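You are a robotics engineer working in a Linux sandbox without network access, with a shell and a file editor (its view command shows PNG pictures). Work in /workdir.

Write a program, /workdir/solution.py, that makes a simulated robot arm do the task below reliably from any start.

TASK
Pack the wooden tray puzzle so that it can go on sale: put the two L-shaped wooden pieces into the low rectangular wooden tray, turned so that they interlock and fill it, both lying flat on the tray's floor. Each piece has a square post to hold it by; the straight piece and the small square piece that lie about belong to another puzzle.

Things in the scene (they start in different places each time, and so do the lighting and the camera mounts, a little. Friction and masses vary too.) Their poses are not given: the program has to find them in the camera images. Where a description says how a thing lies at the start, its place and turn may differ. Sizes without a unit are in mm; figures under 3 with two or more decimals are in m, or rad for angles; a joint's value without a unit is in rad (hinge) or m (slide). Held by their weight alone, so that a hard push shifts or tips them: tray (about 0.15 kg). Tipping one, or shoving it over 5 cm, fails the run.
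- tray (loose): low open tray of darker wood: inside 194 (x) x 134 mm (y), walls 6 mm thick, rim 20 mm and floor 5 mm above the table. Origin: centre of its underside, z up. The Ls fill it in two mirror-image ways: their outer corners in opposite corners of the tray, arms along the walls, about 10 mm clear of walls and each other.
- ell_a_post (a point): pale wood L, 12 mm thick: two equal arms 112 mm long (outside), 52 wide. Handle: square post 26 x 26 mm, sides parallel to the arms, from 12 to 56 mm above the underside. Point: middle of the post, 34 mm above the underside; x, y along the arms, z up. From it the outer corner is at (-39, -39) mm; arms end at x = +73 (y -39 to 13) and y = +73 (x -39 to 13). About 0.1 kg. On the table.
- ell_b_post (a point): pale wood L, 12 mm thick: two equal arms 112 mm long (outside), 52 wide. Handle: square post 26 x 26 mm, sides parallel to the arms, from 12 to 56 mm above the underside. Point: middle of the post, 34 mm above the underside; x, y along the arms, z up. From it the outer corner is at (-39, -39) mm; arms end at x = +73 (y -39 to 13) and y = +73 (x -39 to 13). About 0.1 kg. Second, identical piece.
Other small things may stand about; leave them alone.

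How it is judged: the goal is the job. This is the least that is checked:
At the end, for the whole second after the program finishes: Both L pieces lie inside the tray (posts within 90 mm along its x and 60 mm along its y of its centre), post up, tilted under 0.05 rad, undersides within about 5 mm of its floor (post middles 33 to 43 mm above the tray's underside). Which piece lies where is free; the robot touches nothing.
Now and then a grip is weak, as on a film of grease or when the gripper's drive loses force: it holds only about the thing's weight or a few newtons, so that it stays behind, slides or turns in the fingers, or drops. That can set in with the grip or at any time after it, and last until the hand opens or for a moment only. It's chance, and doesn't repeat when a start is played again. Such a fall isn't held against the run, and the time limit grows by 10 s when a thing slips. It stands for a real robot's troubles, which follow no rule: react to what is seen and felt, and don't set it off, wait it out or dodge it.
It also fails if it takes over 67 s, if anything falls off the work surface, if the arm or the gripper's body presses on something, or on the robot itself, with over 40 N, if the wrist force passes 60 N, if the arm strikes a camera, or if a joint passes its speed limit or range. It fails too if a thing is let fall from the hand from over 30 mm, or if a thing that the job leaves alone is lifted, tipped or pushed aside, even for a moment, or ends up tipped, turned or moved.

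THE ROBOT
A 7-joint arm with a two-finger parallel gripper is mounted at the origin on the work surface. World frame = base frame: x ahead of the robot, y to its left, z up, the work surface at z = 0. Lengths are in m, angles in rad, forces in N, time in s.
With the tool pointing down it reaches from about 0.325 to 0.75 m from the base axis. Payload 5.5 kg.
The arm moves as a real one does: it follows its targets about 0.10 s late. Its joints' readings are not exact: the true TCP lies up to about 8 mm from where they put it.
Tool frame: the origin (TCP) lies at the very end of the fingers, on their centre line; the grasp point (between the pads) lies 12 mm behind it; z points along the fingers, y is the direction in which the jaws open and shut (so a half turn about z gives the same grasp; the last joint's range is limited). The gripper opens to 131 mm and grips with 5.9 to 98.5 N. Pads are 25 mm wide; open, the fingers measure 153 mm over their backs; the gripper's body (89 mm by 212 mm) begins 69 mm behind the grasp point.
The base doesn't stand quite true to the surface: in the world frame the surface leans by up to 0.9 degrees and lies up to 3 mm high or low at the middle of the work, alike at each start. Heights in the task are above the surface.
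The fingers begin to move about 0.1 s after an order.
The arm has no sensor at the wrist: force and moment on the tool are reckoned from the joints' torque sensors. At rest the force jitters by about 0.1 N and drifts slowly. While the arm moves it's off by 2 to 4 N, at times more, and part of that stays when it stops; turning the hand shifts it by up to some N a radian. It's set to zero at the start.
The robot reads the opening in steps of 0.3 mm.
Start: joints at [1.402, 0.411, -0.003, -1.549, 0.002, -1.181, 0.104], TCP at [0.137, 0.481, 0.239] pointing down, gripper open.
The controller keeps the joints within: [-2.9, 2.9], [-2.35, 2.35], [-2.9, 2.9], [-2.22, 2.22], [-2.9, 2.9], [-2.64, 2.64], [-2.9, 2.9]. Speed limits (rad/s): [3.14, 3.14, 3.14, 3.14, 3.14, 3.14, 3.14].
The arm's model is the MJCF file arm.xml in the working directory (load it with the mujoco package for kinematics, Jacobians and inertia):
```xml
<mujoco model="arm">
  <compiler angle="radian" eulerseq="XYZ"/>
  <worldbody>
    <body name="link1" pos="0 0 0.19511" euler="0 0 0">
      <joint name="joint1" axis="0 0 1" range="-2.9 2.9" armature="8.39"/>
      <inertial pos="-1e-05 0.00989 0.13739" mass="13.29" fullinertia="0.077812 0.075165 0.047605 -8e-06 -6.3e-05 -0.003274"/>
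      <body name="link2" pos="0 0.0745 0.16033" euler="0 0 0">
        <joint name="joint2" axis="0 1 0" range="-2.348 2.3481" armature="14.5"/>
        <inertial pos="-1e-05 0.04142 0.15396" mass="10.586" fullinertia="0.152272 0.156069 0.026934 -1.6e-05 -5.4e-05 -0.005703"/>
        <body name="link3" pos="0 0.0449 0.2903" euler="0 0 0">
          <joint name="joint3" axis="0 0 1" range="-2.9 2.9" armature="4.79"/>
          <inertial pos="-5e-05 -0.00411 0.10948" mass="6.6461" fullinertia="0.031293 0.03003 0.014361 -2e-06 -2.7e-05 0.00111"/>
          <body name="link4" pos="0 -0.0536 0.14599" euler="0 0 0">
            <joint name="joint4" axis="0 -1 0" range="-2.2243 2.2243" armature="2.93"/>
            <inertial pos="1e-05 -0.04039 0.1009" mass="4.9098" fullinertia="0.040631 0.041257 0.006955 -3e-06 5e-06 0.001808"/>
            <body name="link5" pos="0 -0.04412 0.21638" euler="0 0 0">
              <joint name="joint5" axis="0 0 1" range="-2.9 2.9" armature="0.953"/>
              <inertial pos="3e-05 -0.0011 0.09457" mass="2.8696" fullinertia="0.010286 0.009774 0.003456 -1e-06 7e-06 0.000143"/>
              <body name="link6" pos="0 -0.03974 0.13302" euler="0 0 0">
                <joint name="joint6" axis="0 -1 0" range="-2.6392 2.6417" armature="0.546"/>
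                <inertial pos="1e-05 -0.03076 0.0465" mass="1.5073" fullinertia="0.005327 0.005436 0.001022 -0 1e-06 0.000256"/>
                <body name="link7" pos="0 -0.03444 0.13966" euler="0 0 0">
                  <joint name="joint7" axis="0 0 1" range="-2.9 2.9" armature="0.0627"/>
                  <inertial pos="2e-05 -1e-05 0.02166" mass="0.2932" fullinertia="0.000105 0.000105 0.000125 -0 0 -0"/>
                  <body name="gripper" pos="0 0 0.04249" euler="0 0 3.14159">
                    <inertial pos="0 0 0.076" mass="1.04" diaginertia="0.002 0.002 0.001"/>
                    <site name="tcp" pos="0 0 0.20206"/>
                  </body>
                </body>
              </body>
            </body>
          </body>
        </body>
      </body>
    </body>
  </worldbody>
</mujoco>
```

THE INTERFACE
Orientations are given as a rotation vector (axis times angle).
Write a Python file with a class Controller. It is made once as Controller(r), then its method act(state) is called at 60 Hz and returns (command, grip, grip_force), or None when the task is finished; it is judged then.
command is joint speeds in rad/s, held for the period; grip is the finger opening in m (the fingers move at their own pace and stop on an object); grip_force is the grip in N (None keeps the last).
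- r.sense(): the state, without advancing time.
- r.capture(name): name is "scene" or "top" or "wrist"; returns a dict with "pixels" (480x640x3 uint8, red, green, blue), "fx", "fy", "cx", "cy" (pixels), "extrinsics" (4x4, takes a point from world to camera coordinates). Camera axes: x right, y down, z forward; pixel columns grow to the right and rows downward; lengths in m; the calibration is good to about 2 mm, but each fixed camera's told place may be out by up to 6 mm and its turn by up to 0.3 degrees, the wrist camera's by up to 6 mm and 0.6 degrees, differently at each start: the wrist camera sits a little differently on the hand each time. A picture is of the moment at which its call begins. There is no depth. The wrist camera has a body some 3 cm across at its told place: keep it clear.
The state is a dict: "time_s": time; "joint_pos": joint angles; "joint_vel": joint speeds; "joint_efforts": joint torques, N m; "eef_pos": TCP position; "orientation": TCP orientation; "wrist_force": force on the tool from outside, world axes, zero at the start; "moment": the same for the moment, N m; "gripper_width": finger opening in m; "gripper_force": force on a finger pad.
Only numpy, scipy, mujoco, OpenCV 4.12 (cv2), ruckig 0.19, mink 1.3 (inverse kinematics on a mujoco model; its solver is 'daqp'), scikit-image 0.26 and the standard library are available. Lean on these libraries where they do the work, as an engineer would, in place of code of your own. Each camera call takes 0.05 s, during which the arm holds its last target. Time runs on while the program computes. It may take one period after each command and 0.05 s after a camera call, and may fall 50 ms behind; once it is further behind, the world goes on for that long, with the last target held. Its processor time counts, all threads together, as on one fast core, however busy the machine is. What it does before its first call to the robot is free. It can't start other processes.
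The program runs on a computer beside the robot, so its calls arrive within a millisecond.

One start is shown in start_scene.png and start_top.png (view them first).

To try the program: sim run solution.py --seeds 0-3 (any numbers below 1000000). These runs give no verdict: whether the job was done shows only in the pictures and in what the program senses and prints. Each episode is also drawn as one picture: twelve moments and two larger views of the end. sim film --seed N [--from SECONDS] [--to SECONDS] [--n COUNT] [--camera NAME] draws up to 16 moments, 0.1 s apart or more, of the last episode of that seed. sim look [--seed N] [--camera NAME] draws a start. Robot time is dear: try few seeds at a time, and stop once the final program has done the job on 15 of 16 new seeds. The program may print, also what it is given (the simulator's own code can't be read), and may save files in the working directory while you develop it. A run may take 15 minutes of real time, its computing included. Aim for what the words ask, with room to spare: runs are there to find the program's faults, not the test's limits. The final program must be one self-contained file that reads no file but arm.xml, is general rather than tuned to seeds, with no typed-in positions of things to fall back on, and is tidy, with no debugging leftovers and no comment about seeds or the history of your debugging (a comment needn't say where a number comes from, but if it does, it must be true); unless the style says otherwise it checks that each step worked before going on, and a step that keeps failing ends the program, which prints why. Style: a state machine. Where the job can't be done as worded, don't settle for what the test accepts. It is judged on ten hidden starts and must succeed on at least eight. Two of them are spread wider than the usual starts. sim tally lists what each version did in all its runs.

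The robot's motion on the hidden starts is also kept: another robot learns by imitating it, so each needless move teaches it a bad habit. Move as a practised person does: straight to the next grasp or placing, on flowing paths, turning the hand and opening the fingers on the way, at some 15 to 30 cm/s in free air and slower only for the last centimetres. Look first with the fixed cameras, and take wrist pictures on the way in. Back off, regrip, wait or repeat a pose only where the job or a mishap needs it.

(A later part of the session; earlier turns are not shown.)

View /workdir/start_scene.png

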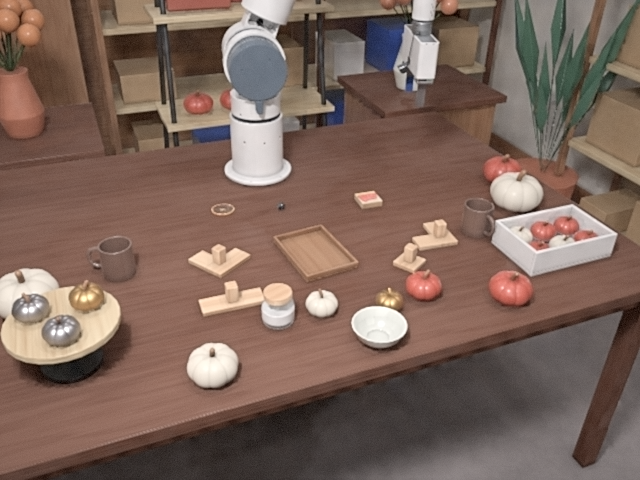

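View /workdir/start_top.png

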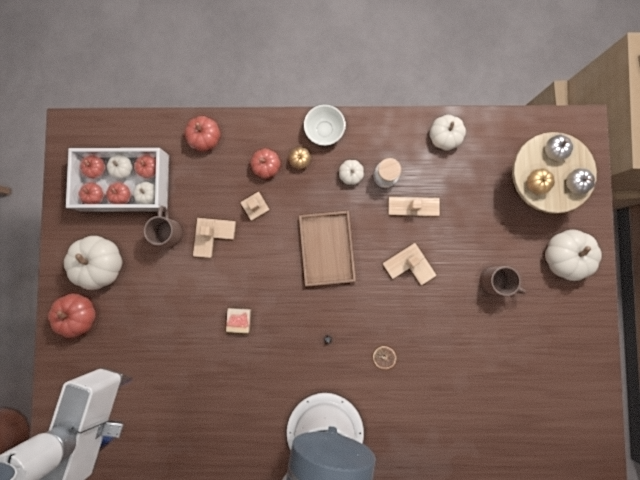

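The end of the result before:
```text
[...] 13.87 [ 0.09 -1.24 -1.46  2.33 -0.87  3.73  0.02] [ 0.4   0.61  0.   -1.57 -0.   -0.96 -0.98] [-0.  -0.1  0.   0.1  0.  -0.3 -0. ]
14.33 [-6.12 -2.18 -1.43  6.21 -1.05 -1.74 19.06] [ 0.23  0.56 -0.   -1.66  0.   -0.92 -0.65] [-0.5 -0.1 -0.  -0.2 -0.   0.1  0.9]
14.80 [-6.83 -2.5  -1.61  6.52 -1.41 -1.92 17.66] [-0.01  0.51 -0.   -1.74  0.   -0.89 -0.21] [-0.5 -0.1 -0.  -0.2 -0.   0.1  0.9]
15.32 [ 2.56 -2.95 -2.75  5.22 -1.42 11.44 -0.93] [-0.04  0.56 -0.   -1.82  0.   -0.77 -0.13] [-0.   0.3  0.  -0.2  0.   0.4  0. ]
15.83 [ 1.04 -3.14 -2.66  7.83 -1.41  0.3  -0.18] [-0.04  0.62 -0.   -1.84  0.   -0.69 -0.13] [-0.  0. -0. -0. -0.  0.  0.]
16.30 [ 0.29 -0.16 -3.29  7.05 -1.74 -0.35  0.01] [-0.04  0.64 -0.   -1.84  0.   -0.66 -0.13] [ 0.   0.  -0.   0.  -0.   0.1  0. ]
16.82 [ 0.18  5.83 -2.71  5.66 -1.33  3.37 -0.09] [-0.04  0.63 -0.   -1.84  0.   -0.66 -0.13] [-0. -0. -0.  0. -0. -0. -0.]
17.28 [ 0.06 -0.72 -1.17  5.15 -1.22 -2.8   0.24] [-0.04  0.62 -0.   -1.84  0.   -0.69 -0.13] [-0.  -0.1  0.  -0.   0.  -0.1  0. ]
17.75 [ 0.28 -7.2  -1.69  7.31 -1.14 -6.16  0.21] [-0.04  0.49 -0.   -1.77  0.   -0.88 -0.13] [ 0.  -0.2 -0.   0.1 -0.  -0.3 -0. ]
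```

```bash
cd /workdir; cat > v5.py <<'E'
import pickle,sys,cv2,numpy as np
o=[]
for h,idx in ((1874910449,(6,16,18)),(1962793273,(6,16,18))):
  d=pickle.load(open(f'data/r_{h}.pkl','rb'))
  l=[c['pixels'] for n,c,st,_ in d['shots'] if n=='wrist']
  for i in idx:
    p=l[i]; lab=cv2.GaussianBlur(cv2.cvtColor(p.astype(np.float32)/255,cv2.COLOR_RGB2Lab),(0,0),1)
    L,a,b=cv2.split(lab)
    cm=lambda x:cv2.applyColorMap(np.clip(x,0,255).astype(np.uint8),cv2.COLORMAP_TURBO)
    o.append(np.hstack([cv2.resize(x,(480,360),interpolation=cv2.INTER_AREA)[:290] for x in (p[...,::-1],cm((b-.6*a)*8+40),cm((b-1.3*a)*7+70),cm(np.degrees(np.arctan2(b,a))*2.5))]))
cv2.imwrite('m.png',np.vstack(o))
E
python v5.py
```

View /workdir/m.png

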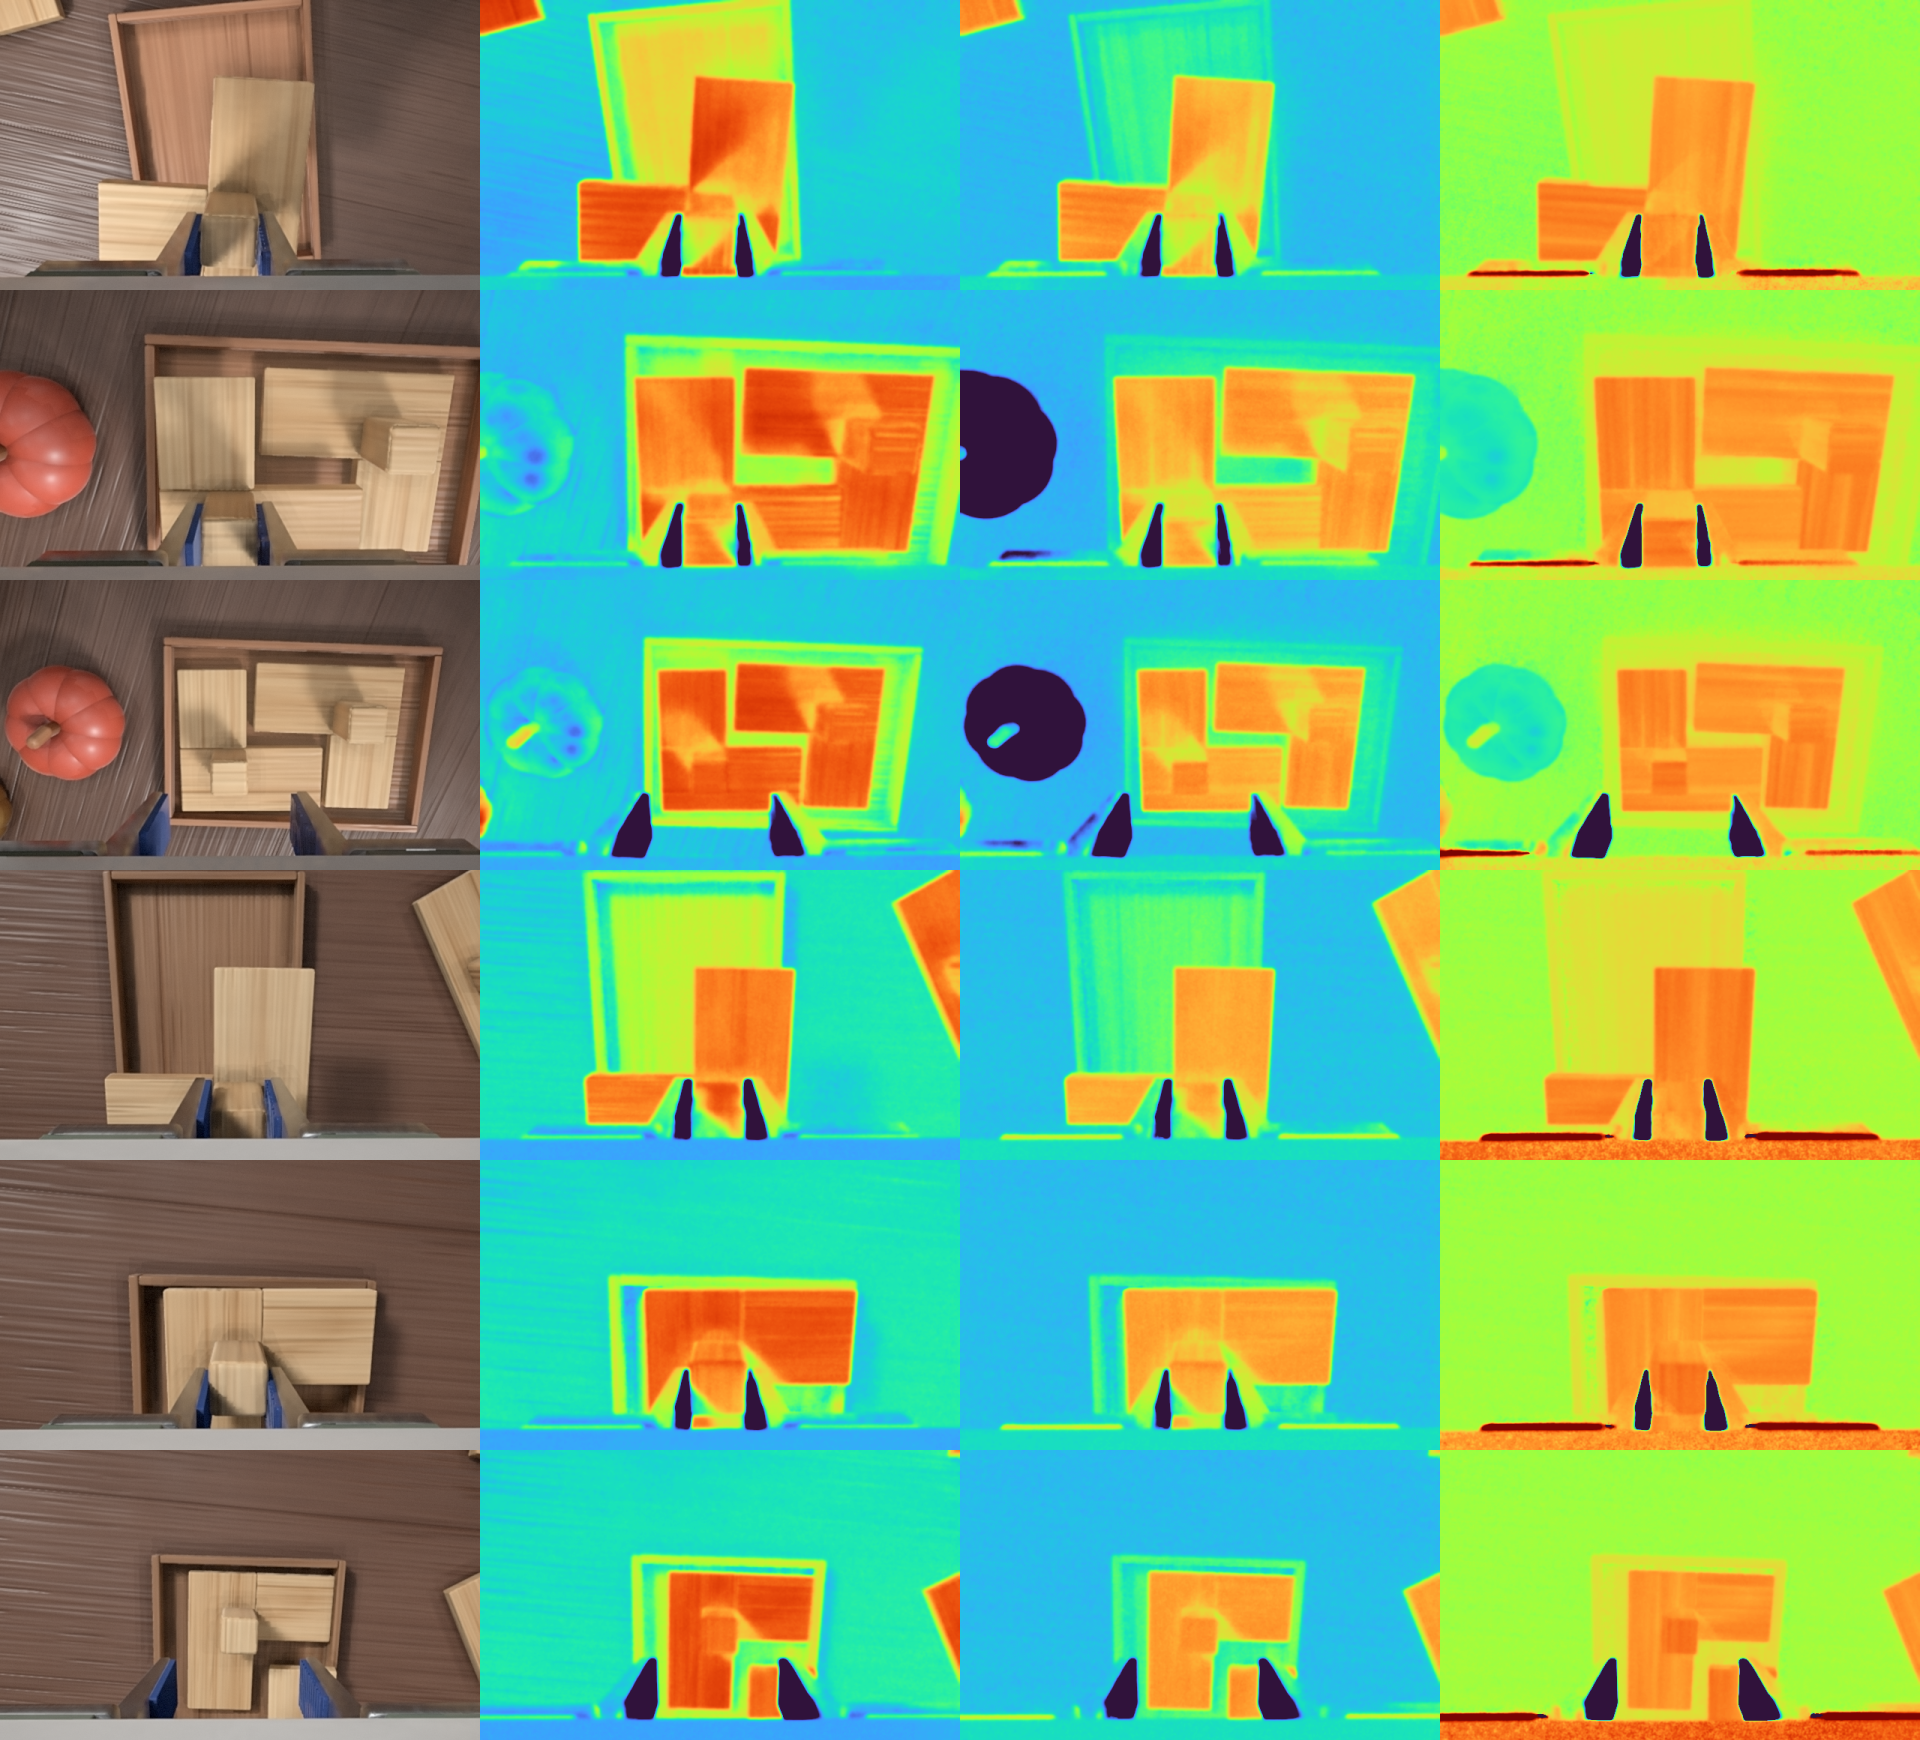

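```bash
cd /workdir; cat > part1.py <<'E'
"""Pack two L-shaped wooden pieces into a tray so that they interlock.

The top camera finds the pieces and the tray. The wrist camera refines each piece on the way
in, measures the carried piece against the tray, and checks the result on the way out.
Controller is a state machine; Arm turns its goals into smooth joint speeds.
"""
import collections
import itertools

import cv2
import mink
import mujoco
import numpy as np
import ruckig
from scipy.spatial.transform import Rotation

cv2.setNumThreads(1)

DT = 1 / 60
LAG = 0.1                   # the arm follows its targets this late
DOWN = np.diag([1.0, -1.0, -1.0, 1.0])      # turns an upright frame into a tool pointing down

# Heights, m
PLATE = 0.012               # thickness of an L
FLOOR = 0.005               # tray floor above the tray's underside
GRASP = 0.025               # TCP above the underside of a gripped L
TRAVEL = 0.130              # TCP height at which a carried L clears everything on the table
CLEAR = 0.080               # TCP height from which the hand may start to move sideways
LOOKOUT = 0.220             # TCP height for a wide wrist picture

# Gripper
OPENING = 0.064
POST = 0.026
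GRIP_FORCE = 15.0           # light, so that a blocked piece slides in the fingers
PAD_CORNER = (0.0100, -0.001)   # tool x and z of a pad's tip corner on the camera's side

# Speeds, m/s, and contact forces, N
FAST, SLOW, CREEP = 0.22, 0.07, 0.014
TOUCH_FORCE, BUMP_FORCE = 4.5, 10.0

MAX_TRIES = 4               # per piece
DEADLINE = 64.0             # s


# ---------------------------------------------------------------- geometry

def pose(position, yaw=0.0, lean=(0.0, 0.0)):
    """A frame turned by yaw about z and then leant about a horizontal axis."""
    T = np.eye(4)
    T[:3, :3] = (Rotation.from_rotvec([*lean, 0.0]) * Rotation.from_rotvec([0.0, 0.0, yaw])).as_matrix()
    T[:3, 3] = position
    return T


def lean_of(T):
    axis = np.array([-T[1, 2], T[0, 2]])
    sine = np.linalg.norm(axis)
    return axis * np.arctan2(sine, T[2, 2]) / max(sine, 1e-9)


def yaw_of(T):
    return np.arctan2(T[1, 0] - T[0, 1], T[0, 0] + T[1, 1])


def tilt_of(T):
    return np.linalg.norm(lean_of(T))


def levelled(T):
    return pose(T[:3, 3], yaw_of(T))


def bearing(T):
    return np.arctan2(T[1, 3], T[0, 3])


def gap(A, B):
    """Horizontal distance between two frames."""
    return np.linalg.norm(A[:2, 3] - B[:2, 3])


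def apply(T, points):
    return points @ T[:3, :3].T + T[:3, 3]


def wrap(angle):
    return (angle + np.pi) % (2 * np.pi) - np.pi


def tool_pose(state):
    T = pose(state["eef_pos"])
    T[:3, :3] = Rotation.from_rotvec(state["orientation"]).as_matrix()
    return T


def box_corners(box):
    return np.array(list(itertools.product(*box)))


class Shape:
    """A solid made of boxes (x, y, z ranges in mm), with sample points along their edges.

    Its colour is told from the background by b - redness * a in Lab, where it stands
    out by at least `contrast`.
    """

    def __init__(self, boxes, spacing, redness, contrast):
        boxes = np.array(boxes) / 1000
        self.corners = [box_corners(box) for box in boxes]
        self.redness, self.contrast = redness, contrast
        axes, samples = np.eye(3), []
        for box, (k, i, j) in itertools.product(boxes, ((0, 1, 2), (1, 2, 0), (2, 0, 1))):
            steps = np.arange(box[k, 0] + spacing, box[k, 1] - 0.7 * spacing, spacing)
            for a, b, s in itertools.product((0, 1), (0, 1), steps):
                point = s * axes[k] + box[i, a] * axes[i] + box[j, b] * axes[j]
                samples.append((point, axes[k], (2 * a - 1) * axes[i], (2 * b - 1) * axes[j]))
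        self.points, self.along, self.face_a, self.face_b = np.array(samples).transpose(1, 0, 2)


# An L's frame lies on its underside, below the middle of the post.
ELL = Shape([((-39, 73), (-39, 13), (0, 12)), ((-39, 13), (13, 73), (0, 12)), ((-13, 13), (-13, 13), (12, 56))],
            spacing=0.004, redness=1.3, contrast=3.0)
TRAY = Shape([((-103, 103), (-73, 73), (0, 20))], spacing=0.006, redness=0.6, contrast=1.0)

# An L's places in the tray's frame; slots k and k + 2 interlock.
SLOTS = [pose((x, y, FLOOR), k * np.pi / 2)
         for k, (x, y) in enumerate([(-0.048, -0.018), (0.048, -0.018), (0.048, 0.018), (-0.048, 0.018)])]
# The tool's poses in an L's frame for the four ways of gripping the post.
GRASPS = [pose((0, 0, GRASP), k * np.pi / 2) @ DOWN for k in range(4)]


# ---------------------------------------------------------------- vision

# Expected error of a first guess: x, y, z in m, then turns about x, y, z in rad.
LYING = np.array([0.02, 0.02, 0.006, 0.008, 0.008, 0.2])
FROM_AFAR = np.array([0.02, 0.02, 0.0005, 0.002, 0.002, 0.2])
ANYHOW = np.array([0.02, 0.02, 0.02, 0.15, 0.15, 0.2])

Fit = collections.namedtuple("Fit", "pose support count")


class View:
    """One picture with its camera model, and a mask of the pixels known to be covered."""

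    def __init__(self, shot, shift=(0.0, 0.0, 0.0)):
        self.K = np.array([[shot["fx"], 0, shot["cx"]], [0, shot["fy"], shot["cy"]], [0, 0, 1]])
        self.T = pose(shift) @ np.array(shot["extrinsics"])
        self.eye = np.linalg.inv(self.T)[:3, 3]
        lab = cv2.cvtColor(np.asarray(shot["pixels"], np.float32) / 255, cv2.COLOR_RGB2Lab)
        _, self.a, self.b = cv2.split(cv2.GaussianBlur(lab, (0, 0), 1.0))
        self.covered = np.zeros(self.a.shape, np.uint8)

    def project(self, points):
        p = apply(self.T, points) @ self.K.T
        return p[:, :2] / np.maximum(p[:, 2:], 0.01)

    def silhouette(self, boxes, T):
        mask = np.zeros_like(self.covered)
        for corners in boxes:
            hull = cv2.convexHull(np.round(16 * self.project(apply(T, corners))).astype(np.int32))
            cv2.fillConvexPoly(mask, hull, 1, shift=4)
        return mask

    def cover(self, boxes, T):
        self.covered |= cv2.dilate(self.silhouette(boxes, T), np.ones((7, 7), np.uint8))

    def cover_gripper(self, tool, opening):
        boxes = [box_corners(((-0.04, 0.024), (-0.11, 0.11), (-0.09, -0.08)))]
        for side in (-1, 1):
            tip = box_corners(((-0.012, 0.012), side * (opening / 2 + np.array([0, 0.007])), (0.0,)))
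            root = box_corners(((-0.016, 0.016), side * (opening / 2 + np.array([0, 0.018])), (-0.08,)))
            boxes.append(np.vstack([tip, root]))
        self.cover(boxes, tool)

    def camera_shift(self, tool, opening):
        """The correction to the wrist camera's place that puts the blue pads where they are seen."""
        count, _, stats, _ = cv2.connectedComponentsWithStats((self.b < -4).astype(np.uint8))
        pads = sorted(sorted(stats[1:], key=lambda blob: -blob[4])[:2], key=lambda blob: blob[0])
        if count < 3 or min(pad[4] for pad in pads) < 1000:
            return np.zeros(3)
        left, right = pads
        seen = np.array([[left[0] + left[2] - 1, left[1], 1], [right[0], right[1], 1]]) @ np.linalg.inv(self.K).T
        corners = np.array([[PAD_CORNER[0], side * opening / 2, PAD_CORNER[1]] for side in (-1, 1)])
        shift = seen.mean(0) * opening / (seen[1, 0] - seen[0, 0]) - apply(self.T @ tool, corners).mean(0)
        return shift if np.linalg.norm(shift) < 0.015 else np.zeros(3)

    def search(self, shape, centre, half, count, cell=0.005):
        """Rough level poses of a shape within centre +- half, by template matching on a plan view."""
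        origin = np.asarray(centre[:2]) - half
        size = tuple((2 * np.asarray(half) / cell).astype(int))
        grid = np.array([[cell, 0, origin[0]], [0, cell, origin[1]], [0, 0, centre[2] + PLATE], [0, 0, 1]])
        colour = self.b - shape.redness * self.a
        floor = float(np.median(colour[::4, ::4]))
        colour = np.where(self.covered, floor, np.maximum(colour, floor - 2))
        plan = cv2.warpPerspective(colour, self.K @ self.T[:3] @ grid, size, borderValue=floor,
                                   flags=cv2.INTER_LINEAR | cv2.WARP_INVERSE_MAP)
        n = int(np.linalg.norm(np.vstack(shape.corners)[:, :2], axis=1).max() / cell) + 4
        turns = np.radians(np.arange(0, 180 if shape is TRAY else 360, 10))
        scores = []
        for yaw in turns:
            inside = np.zeros((2 * n + 1, 2 * n + 1), np.uint8)
            for corners in shape.corners:
                outline = np.round(apply(pose(0, yaw), corners)[:, :2] / cell + n).astype(np.int32)
                cv2.fillConvexPoly(inside, cv2.convexHull(outline), 1)
            around = cv2.dilate(inside, cv2.getStructuringElement(cv2.MORPH_ELLIPSE, (7, 7))) - inside
            kernel = (inside / inside.sum() - around / around.sum()).astype(np.float32)
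            scores.append(cv2.filter2D(plan, -1, kernel, borderType=cv2.BORDER_REPLICATE))
        scores = np.array(scores)
        best, found = scores.max(0), []
        for _ in range(count):
            i, j = cv2.minMaxLoc(best)[3]
            found.append(pose([*(origin + cell * np.array([i, j])), centre[2]], turns[scores[:, j, i].argmax()]))
            cv2.circle(best, (i, j), int(0.05 / cell), -1e3, -1)
        return found

    def outline(self, shape, T):
        """Points of the shape's visible silhouette, their pixels and outward normals."""
        to_eye = apply(np.linalg.inv(T), self.eye) - shape.points
        rim = ((to_eye * shape.face_a).sum(1) > 0) != ((to_eye * shape.face_b).sum(1) > 0)
        local = shape.points[rim]
        points = apply(T, local)
        pixels = self.project(points)
        tangent = self.project(apply(T, local + 1e-3 * shape.along[rim])) - pixels
        outward = self.project(apply(T, local + 1e-3 * (shape.face_a + shape.face_b)[rim])) - pixels
        normals = tangent[:, ::-1] * [1, -1]
        normals *= np.sign((normals * outward).sum(1, keepdims=True)) / np.linalg.norm(normals, axis=1, keepdims=True)
        own = sample(self.silhouette(shape.corners, T), pixels, normals, np.array([2.5]), 1)[:, 0]
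        covered = sample(self.covered, pixels, normals, np.array([-3.0, 3.0]), 1).any(1)
        keep = (own == 0) & ~covered & (np.linalg.norm(tangent, axis=1) > 0.1)
        return points[keep], pixels[keep], normals[keep]

    def fit(self, shape, guess, doubt, reach=0.016):
        """Refine a pose until the shape's silhouette lies on the colour edges.

        Returns the pose, the share of the silhouette that an edge supports, and the number
        of silhouette points in view.
        """
        colour = self.b - shape.redness * self.a
        per_metre = self.K[0, 0] / np.linalg.norm(guess[:3, 3] - self.eye)
        change, T = np.zeros(6), guess
        for share in (1.0, 1.0, 0.6, 0.35, 0.2, 0.2, 0.2):
            points, pixels, normals = self.outline(shape, T)
            if len(points) < 12:
                return Fit(guess, 0.0, 0)
            span = max(4, int(share * reach * per_metre))
            offsets, found = find_edges(colour, self.covered, pixels, normals, span, shape.contrast)
            arms = points - T[:3, 3]
            moves = [np.broadcast_to(e, arms.shape) for e in np.eye(3)] + [np.cross(e, arms) for e in np.eye(3)]
            J = np.stack([((self.project(points + 1e-4 * m) - pixels) * normals).sum(1) / 1e-4 for m in moves], 1)
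            scale, step = max(1.0, span / 5), np.zeros(6)
            for k in range(6):
                weights = found / (1 + (k > 0) * ((offsets - J @ step) / scale) ** 2) / (3 * scale) ** 2
                step = np.linalg.solve(J.T * weights @ J + np.diag(doubt ** -2.0),
                                       J.T * weights @ offsets - change / doubt ** 2)
            change += step
            T = pose(guess[:3, 3] + change[:3])
            T[:3, :3] = Rotation.from_rotvec(change[3:]).as_matrix() @ guess[:3, :3]
        close = np.abs(offsets - J @ step) < max(1.2, 0.0015 * per_metre)
        return Fit(T, float(np.mean(found & close)), len(points))


def sample(image, pixels, normals, offsets, outside):
    """Image values at the given offsets along each normal."""
    at = (pixels[:, None] + offsets[None, :, None] * normals[:, None]).astype(np.float32)
    return cv2.remap(image, at[..., 0], at[..., 1], cv2.INTER_LINEAR, borderValue=outside)


def find_edges(colour, covered, pixels, normals, span, contrast):
    """The offset of the steepest outward fall in colour along each normal, and whether there is one."""
    offsets = np.arange(-span - 2, span + 2.1, 0.5)
    profile = sample(colour, pixels, normals, offsets, 0)
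    blocked = sample(covered, pixels, normals, offsets, 1)
    fall = np.where(blocked[:, :-8] | blocked[:, 8:], 0, profile[:, :-8] - profile[:, 8:])
    offsets = offsets[4:-4]
    best = (fall * (1 - 0.4 * (offsets / span) ** 2 * (span > 8))).argmax(1)
    return offsets[best], (fall[np.arange(len(best)), best] > contrast) & (np.abs(offsets[best]) < span)
E
cat > t2.py <<'E'
from part1 import *
import pickle,glob,time
np.set_printoptions(precision=1,suppress=True,linewidth=200)
def d(f): T=f.pose; return f"{T[:3,3]*1e3} yaw{np.degrees(yaw_of(T)):.1f} lean{np.degrees(lean_of(T))} s{f.support:.2f} n{f.count}"
if __name__=='__main__':
  S=[]
  for f in sorted(glob.glob('data/s0_*')):
    D=pickle.load(open(f,'rb')); t=time.process_time()
    v=View(D['top'])
    a=[v.fit(ELL,g,FROM_AFAR) for g in v.search(ELL,(.55,0,0),(.35,.55),5)]
    b=[v.fit(TRAY,g,FROM_AFAR) for g in v.search(TRAY,(.55,0,0),(.35,.55),3)]
    s=View(D['wrist']).camera_shift(tool_pose(D['st']),D['st']['gripper_width']);S.append(s)
    print(round(time.process_time()-t,2),[round(x.support,2) for x in a],[round(x.support,2) for x in b],s*1e3)
  print(np.mean(S,0)*1e3,np.std(S,0)*1e3)
  for h in (1874910449,1962793273):
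    D=pickle.load(open(f'data/r_{h}.pkl','rb')); sh=D['shots']
    v=View(sh[0][1]); W=[x for x in sh if x[0]=='wrist']
    shift=View(W[0][1]).camera_shift(tool_pose(W[0][2]),.131)
    E=sorted([v.fit(ELL,g,FROM_AFAR) for g in v.search(ELL,(.55,0,0),(.35,.55),2)],key=lambda f:-f.pose[1,3])
    Tr=v.fit(TRAY,v.search(TRAY,(.55,0,0),(.35,.55),1)[0],FROM_AFAR)
    print('top',d(E[0]),d(E[1]),d(Tr),sep='\n')
    for n in range(2):
      L=E[n].pose
      for i in range(9):
        _,c,st,_=W[1+9*n+i]; t=time.process_time(); v=View(c,shift); tool=tool_pose(st); v.cover_gripper(tool,st['gripper_width'])
        if i<4:
            f=v.fit(ELL,L,LYING); print(i,'L   ',d(f),'|',d(v.fit(ELL,L,ANYHOW)),round(time.process_time()-t,3)); held=np.linalg.inv(tool)@f.pose
        elif i<8:
            f=v.fit(ELL,tool@held,ANYHOW); print(i,'held',d(f._replace(pose=DOWN@np.linalg.inv(tool)@f.pose)));L=f.pose
        if i==8: f=v.fit(ELL,L,ANYHOW); print(i,'put ',d(f))
        if i>4:
            v.cover(ELL.corners,f.pose); print('       tray',d(v.fit(TRAY,Tr.pose,LYING)))
E
python t2.py
```

```text
0.25 [1.0, 1.0, 0.22, 0.2, 0.25] [1.0, 0.1, 0.08] [ 0.9 -5.4  5.6]
0.15 [0.42, 0.13, 1.0, 0.98, 0.43] [0.95, 0.11, 0.46] [0.7 3.1 3.9]
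0.16 [0.98, 1.0, 0.18, 0.2, 0.24] [0.99, 0.09, 0.26] [-4.5  2.5  2.8]
0.16 [0.99, 0.98, 0.22, 0.19, 0.5] [0.98, 0.14, 0.05] [-0.1 -0.2  1.8]
0.16 [0.96, 0.99, 0.21, 0.41, 0.4] [0.97, 0.13, 0.07] [-1.6  0.4  2.8]
0.16 [0.99, 1.0, 0.19, 0.27, 0.19] [1.0, 0.47, 0.34] [-2.7  1.4  2.8]
0.16 [1.0, 0.99, 0.17, 0.34, 0.17] [1.0, 0.04, 0.13] [-4.4  2.2  7.9]
0.15 [0.99, 1.0, 0.18, 0.32, 0.19] [1.0, 0.27, 0.27] [1.7 3.6 6.7]
0.15 [0.99, 0.99, 0.19, 0.21, 0.53] [1.0, 0.31, 0.46] [1.1 3.4 6.2]
0.16 [1.0, 0.99, 0.2, 0.3, 0.26] [1.0, 0.46, 0.26] [1.2 1.3 0.2]
0.16 [1.0, 0.98, 0.19, 0.2, 0.5] [0.98, 0.23, 0.46] [-0.6 -2.3  9. ]
0.16 [0.99, 0.99, 0.21, 0.2, 0.27] [0.98, 0.54, 0.48] [ 1.6 -0.5  2.3]
[-0.5  0.8  4.3] [2.2 2.5 2.6]
top
[536.1 305.8   0. ] yaw-84.6 lean[0. 0.] s1.00 n104
[668.5 209.9   0. ] yaw26.9 lean[-0. -0.] s0.98 n109
[583.2  20.4   0. ] yaw18.1 lean[-0. -0.] s0.99 n112
0 L    [536.6 302.9  -0. ] yaw-84.3 lean[ 0. -0.] s1.00 n107 | [536.5 302.9   0.1] yaw-84.3 lean[0.9 0. ] s0.99 n108 0.019
1 L    [536.9 302.6  -0.1] yaw-84.3 lean[ 0. -0.] s0.91 n92 | [537.  302.6  -0.3] yaw-84.1 lean[-0.7 -1.7] s0.99 n93 0.02
2 L    [536.7 302.3   0.2] yaw-84.1 lean[ 0. -0.] s0.91 n65 | [536.7 302.3  -0.1] yaw-84.1 lean[ 0.7 -0.7] s0.91 n65 0.021
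3 L    [539.5 302.6  -0. ] yaw-83.4 lean[ 0. -0.] s0.99 n71 | [539.5 302.6  -0.4] yaw-83.4 lean[ 0.6 -0.9] s0.99 n71 0.018
4 held [  3.7  -0.2 -32.1] yaw-3.6 lean[-0.1  0.4] s1.00 n71
5 held [  3.3  -0.  -32.5] yaw-3.4 lean[1.3 0.7] s0.86 n71
       tray [586.7  17.7  -0.5] yaw18.0 lean[-0. -0.] s1.00 n60
6 held [  3.3  -0.  -32.2] yaw-2.8 lean[ 3.3 -0.5] s0.94 n72
       tray [584.6  16.3  -0.5] yaw18.0 lean[ 0.  -0.1] s1.00 n50
7 held [  3.3   0.1 -31.3] yaw-2.6 lean[3.1 0.2] s1.00 n72
       tray [584.6  16.2  -0.5] yaw18.0 lean[ 0.  -0.1] s0.98 n44
8 put  [555.3 -12.1   4.1] yaw18.3 lean[ 2.  -0.4] s0.98 n100
       tray [584.5  16.5  -0.5] yaw18.1 lean[ 0.  -0.1] s1.00 n54
0 L    [669.8 207.1   2. ] yaw26.8 lean[ 0. -0.] s0.99 n110 | [669.8 207.1   2. ] yaw26.8 lean[-0.3 -0.5] s0.98 n110 0.02
1 L    [669.6 207.1   1.5] yaw26.6 lean[-0. -0.] s1.00 n66 | [669.6 207.    1.4] yaw26.6 lean[-0.4 -0.7] s1.00 n67 0.019
2 L    [669.6 206.9   1. ] yaw26.5 lean[-0. -0.] s1.00 n60 | [669.7 206.9   1.1] yaw26.6 lean[-0.6 -0.9] s1.00 n60 0.019
3 L    [674.1 209.7   1.1] yaw29.9 lean[-0. -0.] s1.00 n67 | [674.2 209.7   1. ] yaw29.9 lean[-0.1 -0.5] s1.00 n67 0.019
4 held [ -1.    0.5 -31.3] yaw-90.1 lean[0.2 0.4] s1.00 n67
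5 held [ -1.2   0.1 -31. ] yaw-90.1 lean[0. 0.] s0.85 n67
       tray [587.   18.4  -2.3] yaw18.0 lean[ 0.1 -0. ] s1.00 n61
6 held [ -1.2  -0.1 -30.8] yaw-89.8 lean[-0.   0.2] s0.87 n67
       tray [587.1  17.9  -1.9] yaw17.8 lean[-0. -0.] s1.00 n55
7 held [ -1.8   0.3 -29.2] yaw-90.1 lean[0.1 1.2] s0.82 n66
       tray [586.4  17.8   0.1] yaw17.8 lean[0. 0.] s1.00 n46
8 put  [629.8  55.    5.5] yaw-160.3 lean[-0. -1.] s0.99 n99
       tray [587.3  18.6  -1.4] yaw18.0 lean[ 0.2 -0.2] s1.00 n90
top
[559.3 328.3   0. ] yaw-31.9 lean[0. 0.] s0.98 n111
[517.9 166.8   0. ] yaw-100.5 lean[-0.  0.] s0.99 n105
[426.7 -92.6   0. ] yaw3.1 lean[0. 0.] s0.98 n112
0 L    [553.  338.5   1.2] yaw-32.3 lean[-0. -0.] s1.00 n109 | [553.  338.5   1.2] yaw-32.3 lean[-0.3 -0.7] s1.00 n109 0.02
1 L    [553.3 338.3   2.1] yaw-31.9 lean[ 0. -0.] s0.99 n74 | [553.5 338.5   0.8] yaw-31.9 lean[ 1.1 -3.1] s0.99 n74 0.019
2 L    [553.5 337.8   1.3] yaw-32.2 lean[ 0. -0.] s0.94 n65 | [553.6 337.9   0.7] yaw-32.2 lean[ 0.5 -1.5] s0.94 n64 0.018
3 L    [550.8 332.1   1.4] yaw-30.5 lean[ 0. -0.] s1.00 n63 | [551.  332.2   0.3] yaw-30.5 lean[ 0.5 -2. ] s1.00 n63 0.018
4 held [ -9.6   0.6 -31.3] yaw-0.5 lean[ 0.9 -1. ] s1.00 n63
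5 held [ -9.7   0.7 -31.3] yaw-0.6 lean[ 1.  -0.7] s1.00 n63
       tray [426.2 -83.3   0.1] yaw3.3 lean[ 0. -0.] s1.00 n34
6 held [ -9.7   0.7 -31.4] yaw-0.6 lean[ 1.1 -0.8] s1.00 n63
       tray [426.2 -84.    0.1] yaw3.5 lean[ 0. -0.] s1.00 n32
7 held [ -9.4  -1.9 -30.8] yaw0.0 lean[-1.8 -0.7] s1.00 n64
       tray [426.2 -85.6   0.4] yaw4.0 lean[ 0. -0.] s1.00 n30
8 put  [ 374.7 -123.6   14.4] yaw5.7 lean[-6.6 -3.2] s1.00 n98
       tray [426.2 -85.2   0.1] yaw4.0 lean[ 0. -0.] s1.00 n40
0 L    [514.3 175.6   1.5] yaw-100.8 lean[0. 0.] s1.00 n105 | [514.3 175.7   2.1] yaw-100.9 lean[1.1 0.9] s1.00 n105 0.019
1 L    [514.  175.1   0.6] yaw-100.9 lean[-0. -0.] s1.00 n69 | [514.  175.    0.8] yaw-100.9 lean[-0.6  0.1] s1.00 n69 0.018
2 L    [514.2 174.9   0.4] yaw-100.9 lean[-0. -0.] s1.00 n60 | [514.2 174.9   0.1] yaw-100.8 lean[ 0.2 -0.2] s1.00 n60 0.018
3 L    [519.9 174.1   0.4] yaw-99.9 lean[0. 0.] s1.00 n64 | [519.9 174.1   0.9] yaw-100.0 lean[0.2 0.8] s1.00 n64 0.018
4 held [  7.8   0.6 -30.5] yaw179.8 lean[ 1.1 -0. ] s1.00 n64
5 held [  7.7   0.6 -30.9] yaw179.9 lean[0.7 0.2] s1.00 n64
       tray [426.7 -92.6   0. ] yaw3.1 lean[0. 0.] s0.00 n0
6 held [  7.6   0.5 -30.6] yaw180.0 lean[0.9 0.2] s1.00 n64
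       tray [425.  -84.3  -0.8] yaw3.8 lean[-0. -0.] s1.00 n41
7 held [ 10.3   0.1 -29.4] yaw179.8 lean[ 1.5 -2.7] s1.00 n64
       tray [427.8 -84.2  -0.8] yaw3.3 lean[0. 0.] s1.00 n47
8 put  [479.8 -73.8   4. ] yaw-177.0 lean[0.4 0.5] s1.00 n91
       tray [428.  -83.7  -0.6] yaw3.3 lean[ 0. -0.] s1.00 n52
```

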